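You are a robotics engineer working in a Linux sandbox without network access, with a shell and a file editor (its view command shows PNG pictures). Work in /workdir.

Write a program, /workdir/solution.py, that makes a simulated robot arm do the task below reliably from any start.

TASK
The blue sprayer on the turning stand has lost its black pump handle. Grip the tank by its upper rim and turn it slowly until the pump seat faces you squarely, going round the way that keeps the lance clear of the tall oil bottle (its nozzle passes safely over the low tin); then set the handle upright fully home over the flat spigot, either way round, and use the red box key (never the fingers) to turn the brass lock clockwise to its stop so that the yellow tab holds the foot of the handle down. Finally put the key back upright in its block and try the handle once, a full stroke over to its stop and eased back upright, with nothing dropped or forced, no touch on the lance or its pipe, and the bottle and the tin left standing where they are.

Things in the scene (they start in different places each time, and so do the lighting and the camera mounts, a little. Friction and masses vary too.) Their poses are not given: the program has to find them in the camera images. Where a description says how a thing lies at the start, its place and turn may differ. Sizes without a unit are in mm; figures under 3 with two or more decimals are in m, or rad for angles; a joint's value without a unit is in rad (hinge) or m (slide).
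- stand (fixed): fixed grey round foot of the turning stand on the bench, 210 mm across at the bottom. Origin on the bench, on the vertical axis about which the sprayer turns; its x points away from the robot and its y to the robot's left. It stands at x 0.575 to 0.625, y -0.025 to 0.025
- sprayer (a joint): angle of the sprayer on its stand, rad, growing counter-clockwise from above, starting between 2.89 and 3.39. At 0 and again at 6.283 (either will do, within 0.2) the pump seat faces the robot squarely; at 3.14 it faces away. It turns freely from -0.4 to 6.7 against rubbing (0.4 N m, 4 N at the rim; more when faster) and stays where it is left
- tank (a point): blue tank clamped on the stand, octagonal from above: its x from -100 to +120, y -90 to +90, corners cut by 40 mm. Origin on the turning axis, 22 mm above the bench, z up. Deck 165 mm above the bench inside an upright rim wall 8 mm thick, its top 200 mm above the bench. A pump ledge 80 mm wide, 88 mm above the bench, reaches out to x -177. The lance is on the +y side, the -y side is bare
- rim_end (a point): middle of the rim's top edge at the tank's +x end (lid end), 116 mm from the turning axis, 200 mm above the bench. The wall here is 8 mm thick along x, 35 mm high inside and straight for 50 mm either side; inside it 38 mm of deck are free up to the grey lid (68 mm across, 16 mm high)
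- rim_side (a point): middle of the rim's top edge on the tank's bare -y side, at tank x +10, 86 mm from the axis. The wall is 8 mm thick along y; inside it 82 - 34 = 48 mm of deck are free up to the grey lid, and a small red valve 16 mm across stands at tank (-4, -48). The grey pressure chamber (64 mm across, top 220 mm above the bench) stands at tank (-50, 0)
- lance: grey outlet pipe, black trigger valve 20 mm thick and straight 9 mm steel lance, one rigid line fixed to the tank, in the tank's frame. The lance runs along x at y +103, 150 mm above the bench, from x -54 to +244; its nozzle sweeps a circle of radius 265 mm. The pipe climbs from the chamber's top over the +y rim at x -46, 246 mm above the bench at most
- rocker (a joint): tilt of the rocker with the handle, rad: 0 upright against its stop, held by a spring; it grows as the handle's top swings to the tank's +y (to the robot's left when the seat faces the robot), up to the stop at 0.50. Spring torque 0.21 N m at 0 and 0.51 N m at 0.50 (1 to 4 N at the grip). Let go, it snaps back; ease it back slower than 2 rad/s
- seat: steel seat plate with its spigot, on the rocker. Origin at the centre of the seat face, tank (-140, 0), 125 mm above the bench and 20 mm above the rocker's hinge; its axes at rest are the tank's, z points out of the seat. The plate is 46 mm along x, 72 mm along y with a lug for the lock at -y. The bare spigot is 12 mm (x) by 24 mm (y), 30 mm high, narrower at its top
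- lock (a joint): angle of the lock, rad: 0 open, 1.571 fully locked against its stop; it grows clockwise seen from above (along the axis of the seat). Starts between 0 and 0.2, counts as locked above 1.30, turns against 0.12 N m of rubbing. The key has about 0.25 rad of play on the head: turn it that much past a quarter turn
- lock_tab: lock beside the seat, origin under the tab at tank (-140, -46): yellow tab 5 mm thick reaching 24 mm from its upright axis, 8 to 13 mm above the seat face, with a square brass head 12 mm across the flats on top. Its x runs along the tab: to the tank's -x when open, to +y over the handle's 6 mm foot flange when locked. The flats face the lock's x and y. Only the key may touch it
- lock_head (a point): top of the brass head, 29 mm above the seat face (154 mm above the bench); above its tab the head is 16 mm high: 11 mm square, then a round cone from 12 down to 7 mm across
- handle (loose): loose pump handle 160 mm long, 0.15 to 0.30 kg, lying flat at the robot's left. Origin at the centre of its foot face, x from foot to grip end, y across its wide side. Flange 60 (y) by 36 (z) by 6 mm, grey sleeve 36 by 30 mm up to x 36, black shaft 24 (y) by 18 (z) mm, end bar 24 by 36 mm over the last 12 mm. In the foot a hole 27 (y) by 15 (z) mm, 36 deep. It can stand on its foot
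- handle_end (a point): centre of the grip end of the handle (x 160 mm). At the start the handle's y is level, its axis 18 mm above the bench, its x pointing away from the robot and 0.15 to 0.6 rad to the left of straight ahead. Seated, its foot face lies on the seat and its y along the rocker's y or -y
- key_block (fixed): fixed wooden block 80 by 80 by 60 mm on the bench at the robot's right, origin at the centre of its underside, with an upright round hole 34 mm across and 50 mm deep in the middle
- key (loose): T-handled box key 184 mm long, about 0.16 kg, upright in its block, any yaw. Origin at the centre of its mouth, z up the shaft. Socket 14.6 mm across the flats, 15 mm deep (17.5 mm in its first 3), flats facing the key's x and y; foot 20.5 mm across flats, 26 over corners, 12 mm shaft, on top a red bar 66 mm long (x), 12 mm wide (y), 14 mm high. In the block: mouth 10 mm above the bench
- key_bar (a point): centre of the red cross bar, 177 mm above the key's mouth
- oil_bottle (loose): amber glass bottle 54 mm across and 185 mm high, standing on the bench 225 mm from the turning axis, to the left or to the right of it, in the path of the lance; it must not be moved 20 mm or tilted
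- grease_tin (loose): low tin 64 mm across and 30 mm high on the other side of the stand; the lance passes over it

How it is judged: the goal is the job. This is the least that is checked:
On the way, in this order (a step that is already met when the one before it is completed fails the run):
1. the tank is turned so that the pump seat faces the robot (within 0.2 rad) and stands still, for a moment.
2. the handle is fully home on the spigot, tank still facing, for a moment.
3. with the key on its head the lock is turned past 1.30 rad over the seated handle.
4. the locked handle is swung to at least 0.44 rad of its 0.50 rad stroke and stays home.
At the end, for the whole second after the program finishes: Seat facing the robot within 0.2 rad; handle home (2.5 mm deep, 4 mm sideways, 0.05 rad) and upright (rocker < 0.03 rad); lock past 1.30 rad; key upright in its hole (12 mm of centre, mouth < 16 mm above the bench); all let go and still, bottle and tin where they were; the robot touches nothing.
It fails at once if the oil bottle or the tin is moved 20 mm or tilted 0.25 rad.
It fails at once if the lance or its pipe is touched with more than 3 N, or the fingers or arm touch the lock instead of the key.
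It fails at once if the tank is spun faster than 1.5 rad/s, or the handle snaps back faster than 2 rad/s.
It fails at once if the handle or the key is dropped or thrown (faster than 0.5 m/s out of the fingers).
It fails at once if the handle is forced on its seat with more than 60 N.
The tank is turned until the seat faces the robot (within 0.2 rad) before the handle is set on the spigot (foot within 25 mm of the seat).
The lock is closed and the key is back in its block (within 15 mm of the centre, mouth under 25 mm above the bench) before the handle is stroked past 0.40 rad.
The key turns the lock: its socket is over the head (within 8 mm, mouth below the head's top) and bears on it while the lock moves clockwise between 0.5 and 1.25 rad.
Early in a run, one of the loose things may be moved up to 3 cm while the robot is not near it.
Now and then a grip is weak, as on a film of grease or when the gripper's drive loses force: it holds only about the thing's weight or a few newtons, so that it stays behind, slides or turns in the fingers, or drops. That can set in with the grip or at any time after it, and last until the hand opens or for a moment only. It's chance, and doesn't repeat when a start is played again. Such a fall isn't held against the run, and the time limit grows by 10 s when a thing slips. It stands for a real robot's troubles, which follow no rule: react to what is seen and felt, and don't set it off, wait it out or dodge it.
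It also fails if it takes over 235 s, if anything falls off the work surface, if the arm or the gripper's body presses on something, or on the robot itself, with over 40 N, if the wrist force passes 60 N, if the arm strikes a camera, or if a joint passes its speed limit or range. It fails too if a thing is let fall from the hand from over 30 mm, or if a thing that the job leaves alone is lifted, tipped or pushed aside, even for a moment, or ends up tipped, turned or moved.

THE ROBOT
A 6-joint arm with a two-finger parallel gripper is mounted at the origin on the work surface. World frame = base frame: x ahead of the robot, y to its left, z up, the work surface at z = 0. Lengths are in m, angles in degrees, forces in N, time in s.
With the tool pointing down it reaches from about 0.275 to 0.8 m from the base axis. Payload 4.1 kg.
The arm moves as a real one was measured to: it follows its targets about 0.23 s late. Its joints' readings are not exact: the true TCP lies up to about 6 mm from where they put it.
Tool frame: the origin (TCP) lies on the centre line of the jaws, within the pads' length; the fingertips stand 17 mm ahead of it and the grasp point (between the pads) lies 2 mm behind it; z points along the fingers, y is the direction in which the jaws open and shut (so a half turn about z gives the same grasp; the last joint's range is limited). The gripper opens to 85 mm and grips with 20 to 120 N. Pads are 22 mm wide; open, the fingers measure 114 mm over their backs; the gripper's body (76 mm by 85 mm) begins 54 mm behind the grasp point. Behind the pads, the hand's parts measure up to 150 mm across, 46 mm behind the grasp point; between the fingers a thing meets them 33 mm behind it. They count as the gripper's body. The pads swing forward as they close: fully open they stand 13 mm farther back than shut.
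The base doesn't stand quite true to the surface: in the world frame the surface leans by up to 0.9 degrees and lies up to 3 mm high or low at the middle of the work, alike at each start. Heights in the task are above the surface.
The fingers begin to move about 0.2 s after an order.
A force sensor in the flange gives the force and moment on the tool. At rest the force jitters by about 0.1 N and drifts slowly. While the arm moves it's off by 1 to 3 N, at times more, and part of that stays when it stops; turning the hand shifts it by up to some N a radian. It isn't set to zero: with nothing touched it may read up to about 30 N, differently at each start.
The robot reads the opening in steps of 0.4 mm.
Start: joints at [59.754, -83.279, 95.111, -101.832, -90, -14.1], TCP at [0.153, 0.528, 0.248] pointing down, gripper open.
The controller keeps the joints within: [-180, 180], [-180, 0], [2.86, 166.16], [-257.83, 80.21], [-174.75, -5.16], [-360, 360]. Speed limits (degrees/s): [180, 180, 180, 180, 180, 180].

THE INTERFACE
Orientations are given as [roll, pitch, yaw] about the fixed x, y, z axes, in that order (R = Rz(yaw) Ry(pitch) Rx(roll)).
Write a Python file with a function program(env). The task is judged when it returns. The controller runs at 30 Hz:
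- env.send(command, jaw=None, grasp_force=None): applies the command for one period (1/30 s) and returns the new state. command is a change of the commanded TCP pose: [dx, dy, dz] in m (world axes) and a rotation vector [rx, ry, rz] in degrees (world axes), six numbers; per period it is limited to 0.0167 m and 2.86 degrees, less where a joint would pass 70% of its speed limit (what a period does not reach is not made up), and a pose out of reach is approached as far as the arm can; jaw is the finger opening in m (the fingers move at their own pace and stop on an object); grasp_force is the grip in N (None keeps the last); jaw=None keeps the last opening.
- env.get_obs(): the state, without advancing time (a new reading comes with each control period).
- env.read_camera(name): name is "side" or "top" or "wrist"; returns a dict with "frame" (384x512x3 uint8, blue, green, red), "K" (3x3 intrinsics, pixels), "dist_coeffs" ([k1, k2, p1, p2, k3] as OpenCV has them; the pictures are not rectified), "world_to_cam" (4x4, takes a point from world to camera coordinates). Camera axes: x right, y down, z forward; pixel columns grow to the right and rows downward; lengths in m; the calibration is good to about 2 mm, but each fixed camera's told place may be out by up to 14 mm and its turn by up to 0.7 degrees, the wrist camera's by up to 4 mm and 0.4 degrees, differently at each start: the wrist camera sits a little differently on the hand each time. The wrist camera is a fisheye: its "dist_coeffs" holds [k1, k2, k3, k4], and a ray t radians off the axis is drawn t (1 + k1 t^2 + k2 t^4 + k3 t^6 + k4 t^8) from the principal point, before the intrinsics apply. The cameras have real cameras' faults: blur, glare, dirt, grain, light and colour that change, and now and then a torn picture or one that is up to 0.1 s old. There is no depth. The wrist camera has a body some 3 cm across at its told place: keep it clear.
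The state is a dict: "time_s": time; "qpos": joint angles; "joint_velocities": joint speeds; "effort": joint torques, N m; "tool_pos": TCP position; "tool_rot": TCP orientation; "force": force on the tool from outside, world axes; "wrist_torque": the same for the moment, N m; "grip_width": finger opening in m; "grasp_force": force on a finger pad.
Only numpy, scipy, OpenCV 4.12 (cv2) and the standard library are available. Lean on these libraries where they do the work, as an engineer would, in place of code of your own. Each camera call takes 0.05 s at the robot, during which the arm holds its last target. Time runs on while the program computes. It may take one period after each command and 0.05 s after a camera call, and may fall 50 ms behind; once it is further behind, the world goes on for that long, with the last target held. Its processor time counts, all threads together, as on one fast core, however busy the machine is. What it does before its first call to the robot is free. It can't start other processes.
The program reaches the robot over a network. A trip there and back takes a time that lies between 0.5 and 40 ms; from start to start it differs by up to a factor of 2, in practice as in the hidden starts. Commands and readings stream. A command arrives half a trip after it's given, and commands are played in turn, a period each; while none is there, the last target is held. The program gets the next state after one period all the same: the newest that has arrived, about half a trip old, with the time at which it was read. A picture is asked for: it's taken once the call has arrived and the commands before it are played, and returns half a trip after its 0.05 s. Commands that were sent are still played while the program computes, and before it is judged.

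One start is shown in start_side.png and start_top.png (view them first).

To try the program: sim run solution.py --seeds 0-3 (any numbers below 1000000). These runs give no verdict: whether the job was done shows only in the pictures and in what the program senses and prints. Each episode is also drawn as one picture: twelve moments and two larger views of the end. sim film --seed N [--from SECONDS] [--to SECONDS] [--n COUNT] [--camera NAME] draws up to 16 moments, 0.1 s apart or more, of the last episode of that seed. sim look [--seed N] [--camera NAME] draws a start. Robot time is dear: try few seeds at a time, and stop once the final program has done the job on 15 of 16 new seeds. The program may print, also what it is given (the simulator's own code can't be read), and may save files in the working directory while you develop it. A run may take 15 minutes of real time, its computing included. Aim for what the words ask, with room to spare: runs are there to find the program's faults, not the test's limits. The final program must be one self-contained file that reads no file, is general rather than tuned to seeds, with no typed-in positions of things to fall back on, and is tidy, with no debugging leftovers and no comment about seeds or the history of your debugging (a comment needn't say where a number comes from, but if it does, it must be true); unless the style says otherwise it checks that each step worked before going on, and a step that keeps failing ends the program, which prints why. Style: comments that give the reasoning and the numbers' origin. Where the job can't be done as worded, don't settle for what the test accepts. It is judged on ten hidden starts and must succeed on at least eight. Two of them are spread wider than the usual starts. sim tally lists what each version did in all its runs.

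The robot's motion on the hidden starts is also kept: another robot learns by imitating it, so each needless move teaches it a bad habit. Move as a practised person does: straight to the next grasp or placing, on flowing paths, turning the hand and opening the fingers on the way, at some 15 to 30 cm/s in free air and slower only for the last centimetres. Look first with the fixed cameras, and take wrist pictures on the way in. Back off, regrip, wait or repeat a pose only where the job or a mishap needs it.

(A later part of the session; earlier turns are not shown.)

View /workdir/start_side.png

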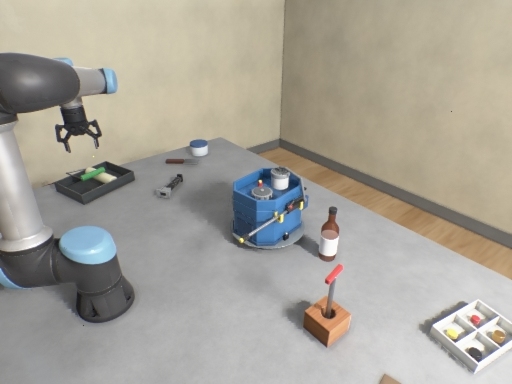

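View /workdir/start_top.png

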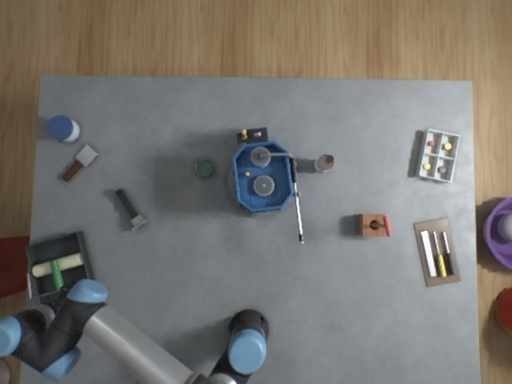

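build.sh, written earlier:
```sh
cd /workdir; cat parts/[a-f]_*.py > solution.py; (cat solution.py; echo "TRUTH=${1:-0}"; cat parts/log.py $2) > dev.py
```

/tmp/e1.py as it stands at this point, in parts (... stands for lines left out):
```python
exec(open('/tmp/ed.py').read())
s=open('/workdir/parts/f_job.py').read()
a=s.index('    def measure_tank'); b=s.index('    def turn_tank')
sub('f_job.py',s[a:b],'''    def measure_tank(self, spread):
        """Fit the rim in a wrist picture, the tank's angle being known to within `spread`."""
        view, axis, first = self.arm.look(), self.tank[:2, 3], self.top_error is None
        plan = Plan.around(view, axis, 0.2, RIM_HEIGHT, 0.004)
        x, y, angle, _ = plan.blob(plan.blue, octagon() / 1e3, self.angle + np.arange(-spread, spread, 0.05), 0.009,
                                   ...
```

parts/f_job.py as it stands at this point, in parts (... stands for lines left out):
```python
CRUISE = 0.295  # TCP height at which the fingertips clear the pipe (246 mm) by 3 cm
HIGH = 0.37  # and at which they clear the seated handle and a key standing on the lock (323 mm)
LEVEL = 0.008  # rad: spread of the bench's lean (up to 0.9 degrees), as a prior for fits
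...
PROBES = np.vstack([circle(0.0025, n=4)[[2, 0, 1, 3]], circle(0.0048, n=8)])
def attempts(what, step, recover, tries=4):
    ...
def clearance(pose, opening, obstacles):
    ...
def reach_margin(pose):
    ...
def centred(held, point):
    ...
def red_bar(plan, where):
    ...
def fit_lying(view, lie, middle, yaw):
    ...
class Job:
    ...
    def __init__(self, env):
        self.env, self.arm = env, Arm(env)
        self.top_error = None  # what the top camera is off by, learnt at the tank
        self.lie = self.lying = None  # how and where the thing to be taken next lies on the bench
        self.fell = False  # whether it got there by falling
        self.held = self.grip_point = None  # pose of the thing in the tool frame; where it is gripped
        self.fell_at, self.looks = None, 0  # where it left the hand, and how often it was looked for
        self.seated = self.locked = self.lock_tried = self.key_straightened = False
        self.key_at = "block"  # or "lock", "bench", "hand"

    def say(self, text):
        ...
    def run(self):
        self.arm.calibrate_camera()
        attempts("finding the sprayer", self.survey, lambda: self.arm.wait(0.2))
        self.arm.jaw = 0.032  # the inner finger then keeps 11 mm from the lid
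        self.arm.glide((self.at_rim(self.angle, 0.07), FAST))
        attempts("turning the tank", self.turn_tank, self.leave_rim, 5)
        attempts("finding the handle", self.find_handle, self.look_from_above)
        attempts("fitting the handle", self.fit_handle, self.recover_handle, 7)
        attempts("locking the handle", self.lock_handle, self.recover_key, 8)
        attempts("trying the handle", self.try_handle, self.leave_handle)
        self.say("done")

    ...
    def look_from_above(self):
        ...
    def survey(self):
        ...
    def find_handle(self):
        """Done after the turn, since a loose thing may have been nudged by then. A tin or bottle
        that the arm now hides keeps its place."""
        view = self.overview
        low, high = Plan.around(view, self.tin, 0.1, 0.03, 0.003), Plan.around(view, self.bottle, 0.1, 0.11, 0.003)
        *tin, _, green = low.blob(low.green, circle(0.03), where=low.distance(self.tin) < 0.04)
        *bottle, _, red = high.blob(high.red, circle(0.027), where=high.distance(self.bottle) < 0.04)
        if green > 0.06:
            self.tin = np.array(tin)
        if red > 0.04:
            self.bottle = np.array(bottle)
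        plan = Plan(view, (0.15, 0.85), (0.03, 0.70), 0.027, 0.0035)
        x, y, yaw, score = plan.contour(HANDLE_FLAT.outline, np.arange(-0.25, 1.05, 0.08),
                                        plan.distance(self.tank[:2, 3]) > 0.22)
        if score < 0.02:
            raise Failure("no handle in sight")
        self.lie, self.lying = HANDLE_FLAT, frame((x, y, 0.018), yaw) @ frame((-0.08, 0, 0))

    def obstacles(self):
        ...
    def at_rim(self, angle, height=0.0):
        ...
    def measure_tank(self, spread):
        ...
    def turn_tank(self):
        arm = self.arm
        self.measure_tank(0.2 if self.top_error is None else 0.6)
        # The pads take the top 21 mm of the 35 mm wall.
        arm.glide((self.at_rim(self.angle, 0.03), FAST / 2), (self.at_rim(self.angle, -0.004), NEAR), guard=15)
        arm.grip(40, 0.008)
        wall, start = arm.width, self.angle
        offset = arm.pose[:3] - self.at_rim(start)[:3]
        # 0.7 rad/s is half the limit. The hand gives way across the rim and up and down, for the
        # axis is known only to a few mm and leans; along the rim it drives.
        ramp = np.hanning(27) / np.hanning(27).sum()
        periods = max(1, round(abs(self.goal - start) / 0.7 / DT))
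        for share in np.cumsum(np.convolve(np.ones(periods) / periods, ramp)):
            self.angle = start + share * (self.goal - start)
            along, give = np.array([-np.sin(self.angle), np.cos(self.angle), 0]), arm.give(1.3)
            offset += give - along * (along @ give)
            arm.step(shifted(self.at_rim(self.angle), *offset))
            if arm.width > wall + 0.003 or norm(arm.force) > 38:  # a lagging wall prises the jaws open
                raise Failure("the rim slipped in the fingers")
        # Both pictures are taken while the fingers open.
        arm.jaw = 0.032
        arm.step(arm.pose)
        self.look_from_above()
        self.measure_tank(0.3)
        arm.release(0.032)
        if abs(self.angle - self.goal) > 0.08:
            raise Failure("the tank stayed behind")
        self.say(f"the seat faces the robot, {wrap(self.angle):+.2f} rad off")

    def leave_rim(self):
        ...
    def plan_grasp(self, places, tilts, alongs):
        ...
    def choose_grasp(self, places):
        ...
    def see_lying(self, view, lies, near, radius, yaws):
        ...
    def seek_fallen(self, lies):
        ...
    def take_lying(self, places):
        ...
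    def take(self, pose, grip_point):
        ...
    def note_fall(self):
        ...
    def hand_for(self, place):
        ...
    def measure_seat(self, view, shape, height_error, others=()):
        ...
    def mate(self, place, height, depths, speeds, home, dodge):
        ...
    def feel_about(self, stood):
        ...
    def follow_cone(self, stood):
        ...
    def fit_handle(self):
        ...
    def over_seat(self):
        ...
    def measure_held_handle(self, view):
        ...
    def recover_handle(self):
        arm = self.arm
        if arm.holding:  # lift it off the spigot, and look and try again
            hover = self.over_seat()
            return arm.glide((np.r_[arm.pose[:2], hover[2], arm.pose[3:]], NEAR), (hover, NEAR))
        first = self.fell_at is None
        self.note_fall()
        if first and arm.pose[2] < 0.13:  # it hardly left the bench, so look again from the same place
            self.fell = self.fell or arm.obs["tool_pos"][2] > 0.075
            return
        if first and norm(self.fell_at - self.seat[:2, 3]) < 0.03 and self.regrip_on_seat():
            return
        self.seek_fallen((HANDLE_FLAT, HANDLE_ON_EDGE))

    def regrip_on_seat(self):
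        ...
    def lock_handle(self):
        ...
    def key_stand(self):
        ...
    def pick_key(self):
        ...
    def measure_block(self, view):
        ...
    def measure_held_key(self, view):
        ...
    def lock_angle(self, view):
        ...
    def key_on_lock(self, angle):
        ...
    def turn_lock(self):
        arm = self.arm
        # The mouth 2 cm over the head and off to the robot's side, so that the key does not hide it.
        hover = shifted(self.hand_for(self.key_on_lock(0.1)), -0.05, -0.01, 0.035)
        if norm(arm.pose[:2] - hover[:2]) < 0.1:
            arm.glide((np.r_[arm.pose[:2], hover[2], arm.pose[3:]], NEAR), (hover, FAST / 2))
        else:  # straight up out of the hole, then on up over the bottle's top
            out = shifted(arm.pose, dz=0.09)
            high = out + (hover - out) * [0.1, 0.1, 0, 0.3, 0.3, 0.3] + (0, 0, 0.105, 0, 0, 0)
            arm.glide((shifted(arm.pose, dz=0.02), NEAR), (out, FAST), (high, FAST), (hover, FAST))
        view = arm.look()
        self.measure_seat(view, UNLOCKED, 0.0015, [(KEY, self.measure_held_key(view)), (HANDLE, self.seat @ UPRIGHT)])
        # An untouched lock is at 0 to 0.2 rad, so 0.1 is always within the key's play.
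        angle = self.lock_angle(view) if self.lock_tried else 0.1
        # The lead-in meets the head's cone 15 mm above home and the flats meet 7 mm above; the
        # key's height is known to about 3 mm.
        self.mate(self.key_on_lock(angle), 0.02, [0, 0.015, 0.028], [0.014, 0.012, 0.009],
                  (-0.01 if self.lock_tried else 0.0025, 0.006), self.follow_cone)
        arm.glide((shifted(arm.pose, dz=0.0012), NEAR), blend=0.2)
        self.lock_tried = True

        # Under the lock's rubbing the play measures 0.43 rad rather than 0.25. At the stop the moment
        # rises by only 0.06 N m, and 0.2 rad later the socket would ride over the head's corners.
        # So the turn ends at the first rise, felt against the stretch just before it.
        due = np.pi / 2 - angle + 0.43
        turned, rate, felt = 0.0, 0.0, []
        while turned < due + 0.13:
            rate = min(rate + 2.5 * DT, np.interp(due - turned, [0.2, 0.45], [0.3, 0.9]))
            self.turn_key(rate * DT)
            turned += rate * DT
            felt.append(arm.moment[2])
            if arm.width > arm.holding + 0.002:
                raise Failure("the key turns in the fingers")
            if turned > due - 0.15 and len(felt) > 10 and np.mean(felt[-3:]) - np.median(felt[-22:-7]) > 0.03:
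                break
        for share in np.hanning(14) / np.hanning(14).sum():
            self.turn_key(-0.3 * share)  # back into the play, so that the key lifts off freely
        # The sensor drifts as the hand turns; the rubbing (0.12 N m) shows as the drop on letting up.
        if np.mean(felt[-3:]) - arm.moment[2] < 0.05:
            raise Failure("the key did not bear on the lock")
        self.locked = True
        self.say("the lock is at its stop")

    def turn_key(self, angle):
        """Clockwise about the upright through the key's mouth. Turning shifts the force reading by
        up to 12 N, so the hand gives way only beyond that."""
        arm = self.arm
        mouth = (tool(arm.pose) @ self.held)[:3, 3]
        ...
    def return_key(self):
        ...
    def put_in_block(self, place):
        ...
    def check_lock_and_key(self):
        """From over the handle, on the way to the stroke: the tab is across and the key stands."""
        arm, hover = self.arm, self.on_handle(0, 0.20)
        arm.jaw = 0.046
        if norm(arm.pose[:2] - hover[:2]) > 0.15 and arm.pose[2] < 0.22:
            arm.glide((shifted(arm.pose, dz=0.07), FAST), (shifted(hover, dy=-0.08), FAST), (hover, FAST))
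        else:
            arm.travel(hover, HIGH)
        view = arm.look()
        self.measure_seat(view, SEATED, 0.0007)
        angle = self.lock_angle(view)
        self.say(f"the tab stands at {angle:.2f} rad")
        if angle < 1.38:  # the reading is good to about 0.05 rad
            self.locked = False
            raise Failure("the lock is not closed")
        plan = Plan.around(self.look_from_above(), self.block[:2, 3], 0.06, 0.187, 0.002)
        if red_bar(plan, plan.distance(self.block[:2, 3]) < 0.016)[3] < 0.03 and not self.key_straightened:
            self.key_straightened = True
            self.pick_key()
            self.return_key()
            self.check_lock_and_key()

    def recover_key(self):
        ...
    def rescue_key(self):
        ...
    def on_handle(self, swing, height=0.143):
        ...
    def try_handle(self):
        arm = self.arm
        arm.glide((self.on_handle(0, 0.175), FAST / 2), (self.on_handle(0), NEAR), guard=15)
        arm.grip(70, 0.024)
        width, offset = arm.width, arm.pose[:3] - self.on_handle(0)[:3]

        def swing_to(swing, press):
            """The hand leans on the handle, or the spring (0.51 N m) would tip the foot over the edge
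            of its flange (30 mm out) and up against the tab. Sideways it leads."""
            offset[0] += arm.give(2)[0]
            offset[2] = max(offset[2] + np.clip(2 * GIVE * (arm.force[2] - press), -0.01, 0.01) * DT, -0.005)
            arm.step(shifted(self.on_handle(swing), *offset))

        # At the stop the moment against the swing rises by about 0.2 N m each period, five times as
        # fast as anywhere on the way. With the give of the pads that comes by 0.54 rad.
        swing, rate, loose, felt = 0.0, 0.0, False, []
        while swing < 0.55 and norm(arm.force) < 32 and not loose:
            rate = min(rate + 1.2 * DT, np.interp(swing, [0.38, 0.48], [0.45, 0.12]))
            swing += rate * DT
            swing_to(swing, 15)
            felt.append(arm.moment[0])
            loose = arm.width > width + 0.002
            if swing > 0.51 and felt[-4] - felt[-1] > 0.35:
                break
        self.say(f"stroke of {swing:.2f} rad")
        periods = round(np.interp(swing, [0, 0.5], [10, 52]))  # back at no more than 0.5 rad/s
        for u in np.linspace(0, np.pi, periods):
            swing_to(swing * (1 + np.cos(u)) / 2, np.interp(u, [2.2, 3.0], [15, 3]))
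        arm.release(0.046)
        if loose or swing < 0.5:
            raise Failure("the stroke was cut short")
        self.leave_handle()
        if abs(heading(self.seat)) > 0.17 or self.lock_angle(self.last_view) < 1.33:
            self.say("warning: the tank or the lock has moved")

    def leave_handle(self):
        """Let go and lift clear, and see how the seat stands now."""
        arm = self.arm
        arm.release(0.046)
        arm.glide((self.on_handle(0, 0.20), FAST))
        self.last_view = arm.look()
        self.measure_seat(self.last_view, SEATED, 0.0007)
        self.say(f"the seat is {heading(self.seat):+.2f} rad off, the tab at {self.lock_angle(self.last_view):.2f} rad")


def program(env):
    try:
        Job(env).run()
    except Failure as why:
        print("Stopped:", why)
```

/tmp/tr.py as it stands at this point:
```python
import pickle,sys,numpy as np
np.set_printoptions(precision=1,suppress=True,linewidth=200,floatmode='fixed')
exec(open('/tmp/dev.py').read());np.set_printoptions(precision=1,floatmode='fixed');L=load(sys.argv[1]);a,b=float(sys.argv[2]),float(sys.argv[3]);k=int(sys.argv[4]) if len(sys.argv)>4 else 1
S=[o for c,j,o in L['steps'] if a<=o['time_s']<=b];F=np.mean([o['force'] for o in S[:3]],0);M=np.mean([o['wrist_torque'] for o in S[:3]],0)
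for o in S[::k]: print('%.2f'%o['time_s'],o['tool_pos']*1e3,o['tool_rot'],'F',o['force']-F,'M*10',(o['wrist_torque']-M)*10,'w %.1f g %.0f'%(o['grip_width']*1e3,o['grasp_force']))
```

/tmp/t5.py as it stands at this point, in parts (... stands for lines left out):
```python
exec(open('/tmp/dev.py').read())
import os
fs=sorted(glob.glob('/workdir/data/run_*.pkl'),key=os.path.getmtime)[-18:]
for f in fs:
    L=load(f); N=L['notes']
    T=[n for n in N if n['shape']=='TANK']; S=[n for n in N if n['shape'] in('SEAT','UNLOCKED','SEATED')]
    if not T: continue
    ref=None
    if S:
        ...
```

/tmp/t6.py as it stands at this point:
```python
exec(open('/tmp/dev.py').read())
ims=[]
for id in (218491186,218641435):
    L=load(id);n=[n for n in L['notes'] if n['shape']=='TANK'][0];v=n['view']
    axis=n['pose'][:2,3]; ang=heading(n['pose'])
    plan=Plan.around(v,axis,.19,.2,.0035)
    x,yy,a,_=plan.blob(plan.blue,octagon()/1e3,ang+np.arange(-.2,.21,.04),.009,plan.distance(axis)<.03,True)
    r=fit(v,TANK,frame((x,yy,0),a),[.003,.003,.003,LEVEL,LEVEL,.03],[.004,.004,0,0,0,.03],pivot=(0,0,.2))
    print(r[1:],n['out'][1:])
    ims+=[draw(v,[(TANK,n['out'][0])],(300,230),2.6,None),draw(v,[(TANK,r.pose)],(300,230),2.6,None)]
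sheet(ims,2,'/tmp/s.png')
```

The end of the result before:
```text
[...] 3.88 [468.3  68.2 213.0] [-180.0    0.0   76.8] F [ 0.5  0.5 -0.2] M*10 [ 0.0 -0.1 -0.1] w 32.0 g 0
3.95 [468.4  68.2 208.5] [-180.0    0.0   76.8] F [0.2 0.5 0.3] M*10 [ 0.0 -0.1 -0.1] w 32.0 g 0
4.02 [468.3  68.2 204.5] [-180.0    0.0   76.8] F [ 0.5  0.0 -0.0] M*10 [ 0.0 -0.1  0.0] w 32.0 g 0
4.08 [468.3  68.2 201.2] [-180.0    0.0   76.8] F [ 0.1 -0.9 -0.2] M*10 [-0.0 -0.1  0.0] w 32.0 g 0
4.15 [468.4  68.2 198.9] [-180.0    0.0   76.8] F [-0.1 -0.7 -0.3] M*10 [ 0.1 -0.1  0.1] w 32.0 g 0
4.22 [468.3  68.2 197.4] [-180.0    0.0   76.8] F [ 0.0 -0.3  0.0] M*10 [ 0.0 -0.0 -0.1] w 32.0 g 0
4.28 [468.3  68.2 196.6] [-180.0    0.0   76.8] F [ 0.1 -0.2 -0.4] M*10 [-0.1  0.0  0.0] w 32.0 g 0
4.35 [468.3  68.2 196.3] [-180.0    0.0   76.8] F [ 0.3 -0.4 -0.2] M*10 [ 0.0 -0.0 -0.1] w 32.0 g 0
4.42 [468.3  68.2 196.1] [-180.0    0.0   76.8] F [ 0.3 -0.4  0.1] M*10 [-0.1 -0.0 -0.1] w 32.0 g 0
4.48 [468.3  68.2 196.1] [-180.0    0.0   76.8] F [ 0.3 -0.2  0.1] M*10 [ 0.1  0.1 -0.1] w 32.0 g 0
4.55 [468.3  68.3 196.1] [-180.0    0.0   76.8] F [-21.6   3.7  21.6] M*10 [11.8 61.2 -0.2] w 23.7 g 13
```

```bash
cd /workdir && cat > /tmp/e2.py <<'E'
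exec(open('/tmp/ed.py').read())
s=open('/workdir/parts/e_arm.py').read()
a=s.index('    def grip('); b=s.index('    @property\n    def weak')
sub('e_arm.py',s[a:b],'''    def grip(self, squeeze, width, fixed=False):
        """Close on a thing of this width, centring on it if it does not come to the fingers.
        A fixed thing is closed on slowly and lightly, as one pad alone can push the wrist past 60 N."""
        opening = min(self.width, width + 0.014) if fixed else 0.0
        self.jaw, self.squeeze = opening, 20 if fixed else squeeze
        widths = []
        for period in range(90):
            if period == 6:  # the fingers start 0.2 s late, and meanwhile the arm has come to rest
                self.tare()
            across = tool(self.pose)[:3, 1] * (period >= 6)
            if abs(across @ self.force) < 5:
                self.jaw = max(self.jaw - 0.03 * DT, 0.0)
            self.step(shifted(self.pose, *across * (across @ self.give(1.5))))
            widths.append(self.width)
            if period > 9 and widths[-4] - widths[-1] < 0.0005 and widths[-1] < width + 0.006:
                break
        self.jaw, self.squeeze = 0.0, squeeze
        self.wait(0.1 * fixed)
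        if abs(self.width - width) > 0.004:
            raise Failure(f"the fingers closed to {1e3 * self.width:.0f} mm, not {1e3 * width:.0f} mm")

''')
sub('f_job.py','arm.grip(40, 0.008)','arm.grip(40, 0.008, fixed=True)')
sub('f_job.py','arm.grip(70, 0.024)','arm.grip(70, 0.024, fixed=True)')
E
python3 /tmp/e2.py; cat > /tmp/t7.py <<'E'
exec(open('/tmp/dev.py').read())
import os
import matplotlib
E
python3 /tmp/t7.py 2>&1 | tail -1
cat > /tmp/t7.py <<'E'
exec(open('/tmp/dev.py').read())
import os
fs=sorted(glob.glob('/workdir/data/run_*.pkl'),key=os.path.getmtime)[-12:]
ims=[]
for f in fs:
    L=load(f); S=L['steps']
    rz=np.array([c[5] for c,j,o in S]); z=np.array([o['tool_pos'][2] for c,j,o in S]); w=np.array([o['grip_width'] for c,j,o in S]); dz=np.array([abs(c[2]) for c,j,o in S])
    m=(rz<-.1)&(z>.29)&(z<.325)&(w<.016)&(dz<1e-4)
    idx=np.flatnonzero(m)
    if not len(idx): continue
    for seg in np.split(idx,np.flatnonzero(np.diff(idx)>3)+1):
        if len(seg)<15: continue
        r=range(seg[0]-2,seg[-1]+20)
        yaw=-np.unwrap([np.radians(S[i][2]['tool_rot'][2]) for i in r]); yaw-=yaw[0]
        M=np.array([S[i][2]['wrist_torque'][2] for i in r]); M-=M[0]
        im=np.full((300,520,3),255,np.uint8)
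        for a in np.arange(0,2.3,.1): cv2.line(im,(int(20+a*220),0),(int(20+a*220),300),(150,150,150) if round(a*10)%5==0 else (230,230,230))
        for a in np.arange(-.4,.6,.1): cv2.line(im,(0,int(200-a*400)),(520,int(200-a*400)),(230,230,230))
        cv2.polylines(im,[np.c_[20+yaw*220,200-M*400].astype(np.int32)],False,(0,0,200),1,cv2.LINE_AA)
        cv2.putText(im,f[-13:-4],(5,15),0,.5,(0,0,0)); ims.append(im)
sheet(ims,3,'/tmp/s.png')
E
python3 /tmp/t7.py
```

View /tmp/s.png

```text
ModuleNotFoundError: No module named 'matplotlib'
```

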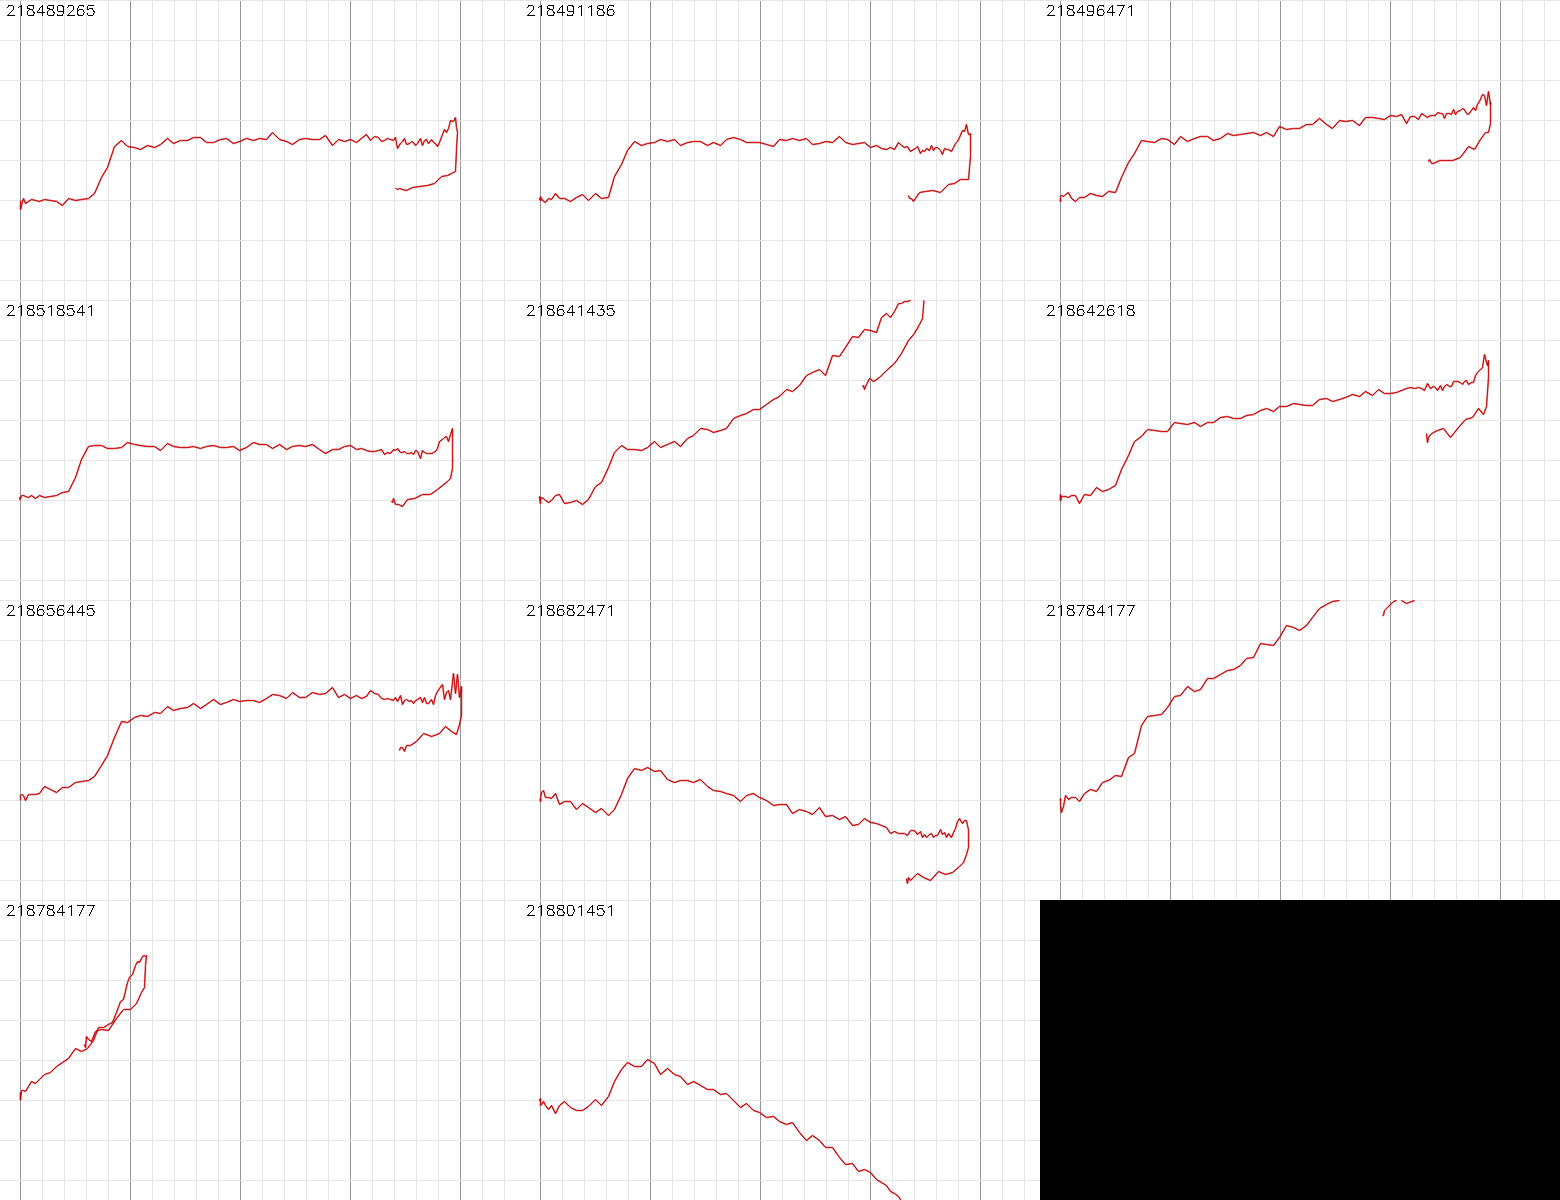

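```bash
cd /workdir && cat > /tmp/e3.py <<'E'
exec(open('/tmp/ed.py').read())
s=open('/workdir/parts/f_job.py').read()
a=s.index("        # Under the lock's rubbing the play"); b=s.index('        self.locked = True\n')
sub('f_job.py',s[a:b],'''        # Under the lock's rubbing the play measures 0.43 rad rather than 0.25. At the stop the moment
        # rises by only 0.06 N m, and 0.25 rad later the socket would ride over the head's corners.
        # The sensor drifts by up to 0.4 N m a radian, so the rise is judged against the trend.
        due = np.pi / 2 - angle + 0.43
        turned, rate, felt = 0.0, 0.0, []
        while turned < due + 0.13:
            rate = min(rate + 2.5 * DT, np.interp(due - turned, [0.2, 0.45], [0.3, 0.9]))
            self.turn_key(rate * DT)
            turned += rate * DT
            felt.append((turned, arm.moment[2]))
            if arm.width > arm.holding + 0.002:
                raise Failure("the key turns in the fingers")
            if turned > due - 0.02 and len(felt) > 12:
                trend = np.polyfit(*np.transpose(felt[-36:-7]), 1)
                if np.mean([moment - np.polyval(trend, at) for at, moment in felt[-3:]]) > 0.03:
                    break
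        for share in np.hanning(14) / np.hanning(14).sum():
            self.turn_key(-0.3 * share)  # back into the play, so that the key lifts off freely
        # After a long turn the trend holds the rubbing (0.12 N m), which must now have dropped away.
        if angle < 0.7 and np.polyval(trend, turned - 0.25) - arm.moment[2] < 0.04:
            raise Failure("the key did not bear on the lock")
''')
E
python3 /tmp/e3.py; sh build.sh
cat > /tmp/t8.py <<'E'
exec(open('/tmp/dev.py').read())
import os
fs=sorted(glob.glob('/workdir/data/run_*.pkl'),key=os.path.getmtime)[-12:]
ims=[]
LOCK=Shape([box(-24,0,-6.5,6.5,8,13,"lhs"),box(-6,6,-6,6,13,24,"hs")],.001)
for f in fs:
    L=load(f)
    for n in [n for n in L['notes'] if n['shape']=='SEATED'][:3]:
        J=Job.__new__(Job); J.seat=frame(n['out'][0][:3,3],heading(n['out'][0])); v=n['view']
        a=J.lock_angle(v); P=J.seat@frame((0,LOCK_Y,0),-a)
        oth=[(HANDLE,J.seat@UPRIGHT)]
        r=fit(v,LOCK,P,[.002,.002,.0005,1e-3,1e-3,.2],[.003,.003,0,0,0,.2],oth)
        d=inv(J.seat)@r.pose
        print(f[-13:-4],'%.2f %.2f'%(a,-heading(d)),(d[:3,3]-(0,LOCK_Y,0))*1e3,np.array(r[1:]), J.seat[:3,3]*1e3)
        ims.append(draw(v,[(LOCK,r.pose)],44,6))
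sheet(ims,6,'/tmp/s.png')
E
python3 /tmp/t8.py
```

View /tmp/s.png

```text
218489265 1.58 1.60 [-0.12 -1.14  0.06] [0.95 0.47] [478.32 -66.68 127.83]
218489265 1.57 1.60 [-0.12 -0.93  0.06] [0.97 0.47] [478.29 -67.2  127.92]
218491186 1.53 1.61 [-0.75 -0.77  0.07] [0.91 0.36] [447.47  18.1  126.55]
218491186 1.58 1.61 [-0.45 -1.22  0.04] [0.86 0.35] [447.41  17.84 126.63]
218496471 1.63 1.67 [-0.72  2.27 -0.01] [0.97 0.51] [408.77 -49.22 127.85]
218496471 1.58 1.57 [ 0.2  -1.72 -0.01] [0.86 0.49] [409.19 -50.84 127.86]
218518541 1.58 1.63 [-0.17 -1.29  0.04] [0.89 0.47] [424.41  48.67 127.66]
218518541 1.59 1.67 [-0.09 -1.24  0.08] [0.9  0.45] [424.2   48.08 127.71]
218641435 1.38 1.43 [-0.08 -0.87  0.02] [0.96 0.54] [392.83  64.03 127.92]
218641435 1.42 1.45 [-0.42 -1.99  0.  ] [0.98 0.56] [392.67  63.57 127.89]
218642618 1.56 1.61 [-0.43  0.75 -0.03] [0.92 0.46] [436.24  43.29 127.16]
218642618 1.55 1.62 [ 0.01 -1.26  0.05] [0.94 0.46] [435.96  42.8  127.19]
218656445 1.54 1.56 [-0.22 -0.61  0.06] [0.93 0.49] [422.43  14.61 127.35]
218656445 1.54 1.61 [-0.41  1.12 -0.03] [0.98 0.49] [422.26  14.45 127.3 ]
218682471 1.58 1.61 [-0.16 -1.47  0.  ] [0.92 0.49] [404.43  11.16 127.57]
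218682471 1.63 1.62 [-0.09 -2.5   0.01] [0.95 0.49] [404.12  10.26 127.63]
218784177 1.36 1.38 [ 0.41 -1.32  0.04] [0.96 0.5 ] [456.72  23.81 127.29]
218784177 1.40 1.46 [-0.1  -0.8   0.03] [0.96 0.46] [456.79  23.94 127.44]
218784177 1.42 1.42 [ 0.85 -2.18  0.02] [0.92 0.46] [456.77  23.05 127.43]
218801451 1.59 1.60 [-0.02 -1.39  0.02] [0.93 0.53] [405.97 -56.81 126.91]
218801451 1.62 1.61 [-0.34 -2.2   0.03] [0.95 0.55] [406.27 -57.7  126.8 ]
```

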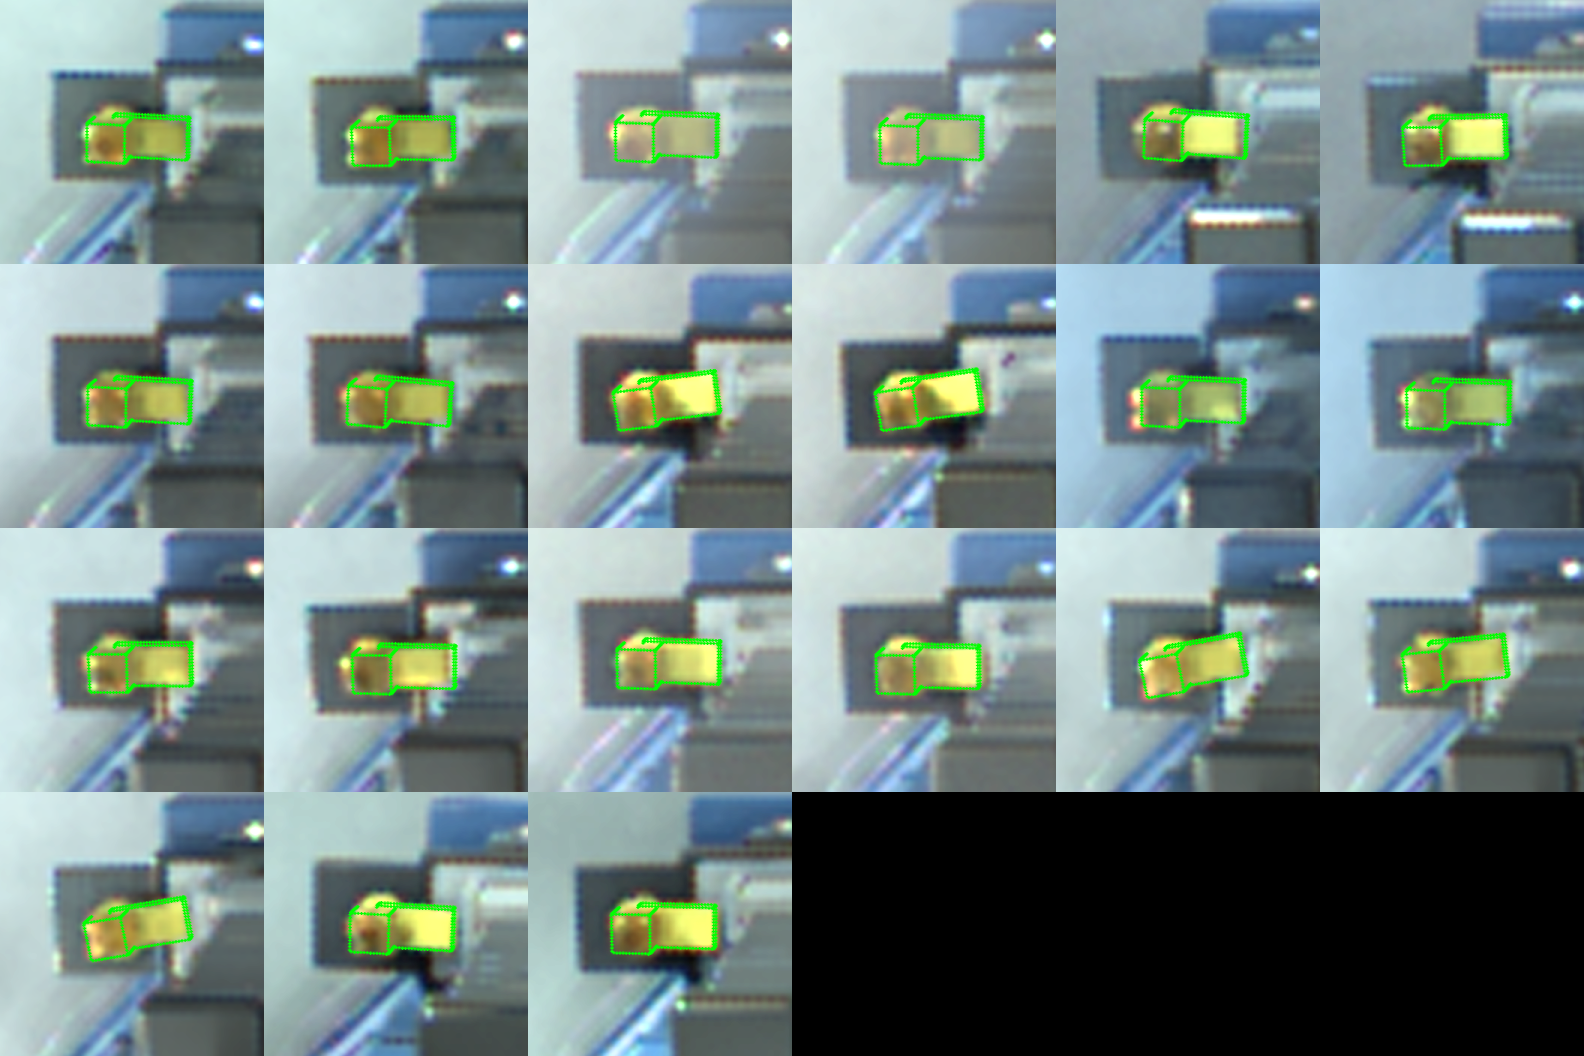

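```bash
cd /workdir && cat > /tmp/t9.py <<'E'
exec(open('/tmp/dev.py').read())
import os
fs=sorted(glob.glob('/workdir/data/run_*.pkl'),key=os.path.getmtime)[-12:]
ims=[]
for f in fs:
    L=load(f);N=L['notes']
    T=[n for n in N if n['shape']=='TANK'];H=[n for n in N if n['shape']=='HANDLE']
    tops=[View(c) for nm,c,o in L['shots'] if nm=='top']
    if len(tops)<2: continue
    tk=T[0]['out'][0][:2,3]
    plan = Plan(tops[1], (0.15, 0.85), (0.03, 0.70), 0.027, 0.0035)
    w=plan.distance(tk)>.22; out=[]
    for k in range(3):
        x,y,yaw,sc=plan.contour(HANDLE_FLAT.outline,np.arange(-.25,1.05,.08),w); w=w&(plan.distance((x,y))>.07); out+=[np.array([x*1e3,y*1e3,yaw,sc*100])]
    print(f[-13:-4],tk*1e3,apply(H[0]['out'][0],(.08,0,0))[:2]*1e3 if H else None,*out)
    ims.append(tops[1].image)
sheet(ims,3,'/tmp/s.png')
E
python3 /tmp/t9.py
```

View /tmp/s.png

```text
218489265 [618.07 -69.06] [441.36 371.06] [440.5  376.5    0.71  15.38] [202.5  229.5   -0.25   7.49] [759.   677.5    0.23   3.27]
218491186 [587.8   16.52] [456.04 397.72] [468.5  404.5    0.55  10.84] [797.5   86.    -0.09   4.25] [174.5  268.    -0.25   1.86]
218496471 [551.95 -46.73] [587.   241.44] [580.5  261.     0.07  11.58] [213.   625.     0.31   3.88] [188.5   61.5    0.87   2.94]
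218518541 [564.67  46.67] [555.63 360.88] [559.5  352.    -0.01  10.87] [773.   677.5    0.31   4.11] [206.   107.     1.03   0.77]
218593884 [585.  83.] [283.59  73.14] [496.5  387.     0.15  11.52] [251.5   37.    -0.09  11.11] [752.   674.    -0.01   5.43]
218641435 [533.22  60.84] [470.08 385.27] [472.   383.5    0.07  11.76] [188.5   47.5   -0.01   5.47] [766.   677.5    0.23   3.43]
218642618 [574.96  41.23] [457.33 373.93] [458.   369.5    0.31   9.53] [755.5  681.     0.15   4.82] [157.    37.    -0.25   4.1 ]
218656445 [559.93  11.86] [492.44 394.62] [496.5  390.5    0.23  10.72] [766.   677.5    0.23   5.26] [206.   597.     0.31   1.71]
218682471 [546.02  11.25] [413.96 369.08] [433.5  380.     0.63  11.64] [780.   681.    -0.01   1.65] [160.5   51.    -0.25  -0.51]
218784177 [596.47  19.6 ] [537.71 299.43] [538.5  299.5    0.15   9.7 ] [769.5  684.5    0.15   2.16] [251.5   47.5   -0.09   2.1 ]
218801451 [546.58 -59.49] [377.53 459.02] [384.5  471.     0.87  14.54] [741.5   58.     0.07   6.47] [811.5   61.5   -0.25   2.23]
```

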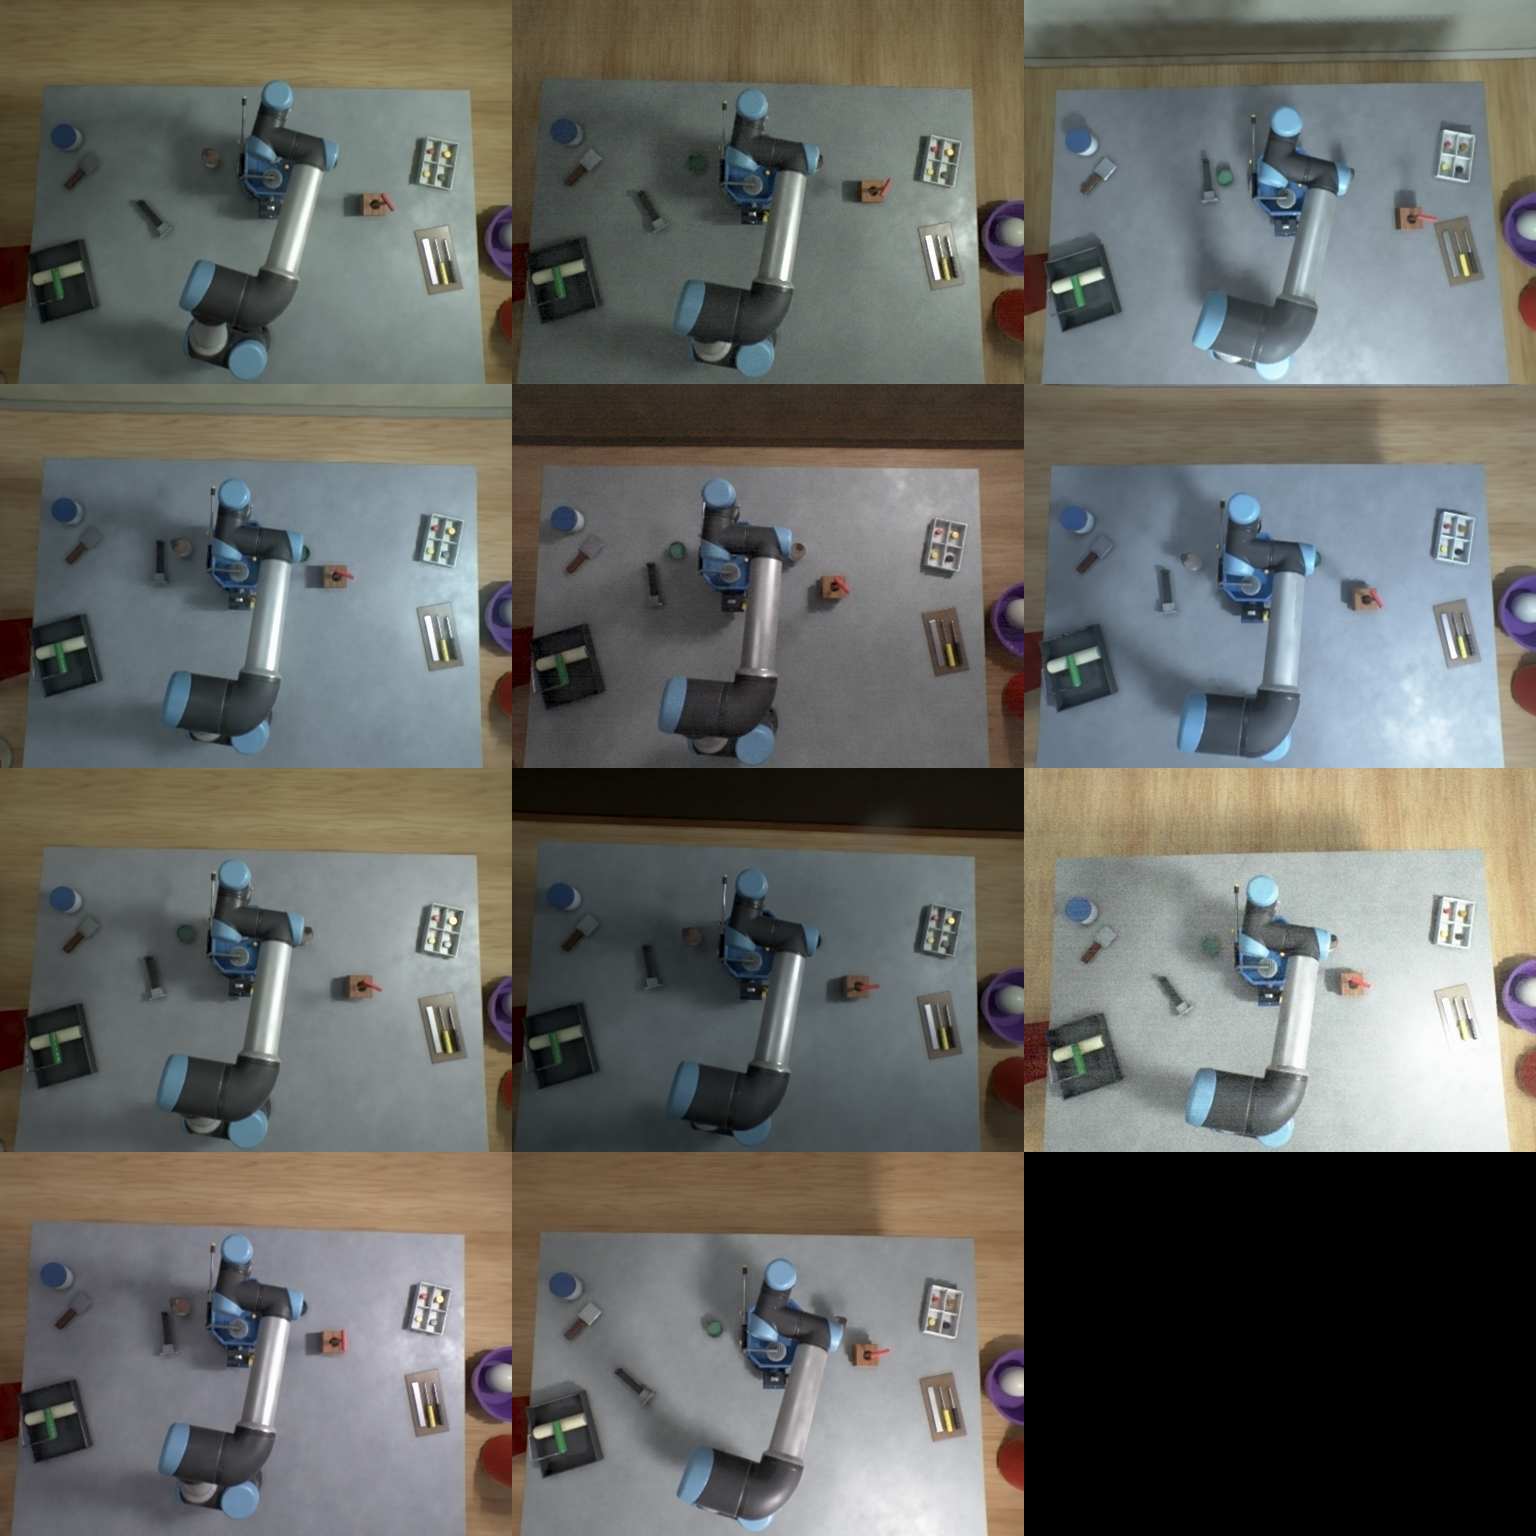

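```bash
cd /workdir && cat > /tmp/e4.py <<'E'
exec(open('/tmp/ed.py').read())
sub('f_job.py','''        plan = Plan(view, (0.15, 0.85), (0.03, 0.70), 0.027, 0.0035)
        x, y, yaw, score = plan.contour(HANDLE_FLAT.outline, np.arange(-0.25, 1.05, 0.08),
                                        plan.distance(self.tank[:2, 3]) > 0.22)
''','''        # Left of the tank and within reach; nearer the base the arm's own elbow is in the picture.
        plan = Plan(view, (0.12, 0.87), (0.0, 0.75), 0.027, 0.0035)
        where = (np.abs(plan.distance((0, 0)) - 0.57) < 0.21) & (plan.y > self.tank[1, 3] + 0.15) & (plan.x > 0.24)
        for spot in self.ruled_out:
            where &= plan.distance(spot) > 0.07
        x, y, yaw, score = plan.contour(HANDLE_FLAT.outline, np.arange(-0.3, 1.15, 0.08), where)
''')
sub('f_job.py','''        first = self.fell_at is None
        self.note_fall()
        if first and arm.pose[2] < 0.13:''','''        first = self.fell_at is None
        if self.free_spot is None and not first:  # twice not seen close up: that was something else
            self.ruled_out.append(apply(self.lying, (0.08, 0, 0)))
            self.fell_at = None
            return self.find_handle()
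        self.note_fall()
        if first and arm.pose[2] < 0.13:''')
s=open('/workdir/parts/f_job.py').read()
a=s.index("        self.top_error = None  # what"); b=s.index('    def say(')
sub('f_job.py',s[a:b],'''        self.overview = None  # the latest picture from the top camera
        self.top_error = None  # what that camera is off by, learnt at the tank
        self.tank = self.seat = self.block = None  # poses
        self.angle = self.goal = None  # the sprayer's angle, and the one to turn it to
        self.tin = self.bottle = None  # (x, y)
        self.ruled_out = []  # places where the handle was wrongly thought to be
        self.lie = self.lying = None  # how and where the thing to be taken next lies on the bench
        self.fell = False  # whether it got there by falling
        self.free_spot = None  # where the handle lay at first, which has room for a grasp
        self.held = self.grip_point = None  # pose of the thing in the tool frame; where it is gripped
        self.fell_at, self.looks = None, 0  # where it left the hand, and how often it was looked for
        self.stood_at = None  # where the hand was when the part first stood on its mate
        self.key_at, self.bar_yaw = "block", None  # or "lock", "bench", "hand"
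        self.seated = self.locked = self.lock_tried = self.key_straightened = False

''')
sub('f_job.py','''        if angle < 1.38:  # the reading is good to about 0.05 rad''','''        if angle < 1.45:  # at its stop it reads 1.57 give or take 0.06''')
a=s.index("        if loose or swing < 0.5:"); b=s.index('def program(')
sub('f_job.py',s[a:b],'''        if loose or swing < 0.5:
            raise Failure("the stroke was cut short")

    def leave_handle(self):
        self.arm.release(0.046)
        self.arm.glide((self.on_handle(0, 0.20), FAST))

    def check_end(self):
        """The stroke pushes the tank round and the flange against the tab; neither may have moved."""
        view = self.arm.look()
        self.measure_seat(view, SEATED, 0.0007)
        off, tab = heading(self.seat), self.lock_angle(view)
        if abs(off) > 0.17 or tab < 1.35:
            raise Failure(f"the seat is {off:+.2f} rad off and the tab at {tab:.2f} rad")
        self.say(f"done: the seat is {off:+.2f} rad off, the tab at {tab:.2f} rad")


''')
sub('f_job.py','''        self.say("done")
''','''        self.leave_handle()
        attempts("the last check", self.check_end, lambda: self.arm.wait(0.2), 2)
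''')
E
python3 /tmp/e4.py; sh build.sh; sim run dev.py --seeds 5,6,10,11 > /tmp/out.txt; cat /tmp/out.txt
```

```text
seed 5: ran (54.45 s, 0.9 s of it while the program computed)
  peaks (forces smoothed over 0.04 s; joint_speed as a share of its limit): {'wrist_N': 22.19, 'joint_speed': 0.51}
  printed:
     10.8 s  the seat faces the robot, -0.02 rad off
          plan room 0.032 pitch -45 along 0.090 open 0.046 [390.4  373.51  18.  ] 0.10 0.024
          plan room 0.035 pitch -45 along 0.090 open 0.046 [390.72 375.55  22.86] 0.12 0.024
     22.7    lower True [0.09 0.   1.43] F [-1.8   0.8   8.97] M [ 0.07 -1.07  0.09]
     23.3 s  the handle is home
     33.6    lower True [ 0.09 -0.02  1.58] F [-0.13 -0.1   5.85] M [ 0.    0.1  -0.01]
     37.5 s  the lock is at its stop
     43.3    lower True [ 0.13 -0.1  -1.95] F [0.27 0.5  5.26] M [ 0.19 -0.02  0.01]
     43.6 s  the key is in its block
     46.1 s  the tab stands at 1.60 rad
     50.0 s  stroke of 0.52 rad
     53.0 s  done: the seat is +0.00 rad off, the tab at 1.65 rad
    LOG data/run_219323072.pkl
seed 6: ran (53.47 s, 0.85 s of it while the program computed)
  peaks (forces smoothed over 0.04 s; joint_speed as a share of its limit): {'wrist_N': 21.98, 'joint_speed': 0.48}
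  printed:
     10.6 s  the seat faces the robot, -0.01 rad off
          plan room 0.029 pitch -45 along 0.090 open 0.046 [425.4  384.01  18.  ] 0.10 0.024
          plan room 0.033 pitch -45 along 0.090 open 0.046 [421.95 381.81  20.25] 0.15 0.024
     22.6    lower True [0.07 0.02 0.83] F [-3.6   0.64  8.93] M [ 0.01 -0.73  0.12]
     23.1 s  the handle is home
     33.2    lower True [ 0.12 -0.02 -0.88] F [-0.71  0.13 11.  ] M [ 0.01  0.32 -0.01]
     36.9 s  the lock is at its stop
     42.4    lower True [ 0.11 -0.11  0.06] F [-0.63  0.61 11.72] M [0.3  0.34 0.  ]
     42.8 s  the key is in its block
     45.1 s  the tab stands at 1.52 rad
     49.0 s  stroke of 0.52 rad
     52.0 s  done: the seat is -0.01 rad off, the tab at 1.53 rad
    LOG data/run_219306117.pkl
seed 10: ran (53.75 s, 0.8 s of it while the program computed)
  peaks (forces smoothed over 0.04 s; joint_speed as a share of its limit): {'wrist_N': 20.66, 'joint_speed': 0.48}
  printed:
     11.1 s  the seat faces the robot, -0.01 rad off
          plan room 0.003 pitch -45 along 0.075 open 0.046 [463.9  289.51  18.  ] 0.10 0.024
          plan room 0.009 pitch -45 along 0.075 open 0.046 [457.57 286.04  20.49] 0.15 0.024
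     22.9    lower True [ 0.12 -0.01  1.21] F [-1.43  0.31  8.63] M [-0.08 -1.11  0.07]
     23.5 s  the handle is home
     33.3    lower True [ 0.11 -0.05 -0.16] F [-1.1   0.36 11.34] M [0.06 0.36 0.01]
     37.1 s  the lock is at its stop
     42.6    lower True [ 0.06 -0.05 -0.49] F [-0.51  0.51  9.99] M [0.26 0.18 0.01]
     43.0 s  the key is in its block
     45.2 s  the tab stands at 1.57 rad
     49.3 s  stroke of 0.53 rad
     52.3 s  done: the seat is -0.00 rad off, the tab at 1.55 rad
    LOG data/run_219311119.pkl
seed 11: ran (53.78 s, 0.66 s of it while the program computed)
  peaks (forces smoothed over 0.04 s; joint_speed as a share of its limit): {'wrist_N': 23.17, 'joint_speed': 0.45}
  printed:
     11.0 s  the seat faces the robot, -0.01 rad off
          plan room 0.067 pitch -45 along 0.090 open 0.046 [277.19 385.43  18.  ] 0.26 0.024
          plan room 0.068 pitch -45 along 0.090 open 0.046 [277.77 380.09  22.41] 0.31 0.024
     23.4    lower True [ 0.08 -0.01  0.46] F [-0.99  0.09  8.11] M [ 0.19 -1.04  0.04]
     23.9 s  the handle is home
     33.8    lower True [ 0.16 -0.09  0.24] F [-1.05 -0.23 12.18] M [ 0.02  0.33 -0.  ]
     37.5 s  the lock is at its stop
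     42.9    lower True [ 0.08 -0.1  -0.48] F [-0.38  0.77 12.91] M [ 0.4   0.21 -0.  ]
     43.3 s  the key is in its block
     45.5 s  the tab stands at 1.58 rad
     49.4 s  stroke of 0.52 rad
     52.4 s  done: the seat is -0.00 rad off, the tab at 1.53 rad
    LOG data/run_219308550.pkl
seed 5 drawn, picture: /workdir/pics/film_48_5.png
seed 6 drawn, picture: /workdir/pics/film_48_6.png
seed 10 drawn, picture: /workdir/pics/film_48_10.png
seed 11 drawn, picture: /workdir/pics/film_48_11.png
4 run
```

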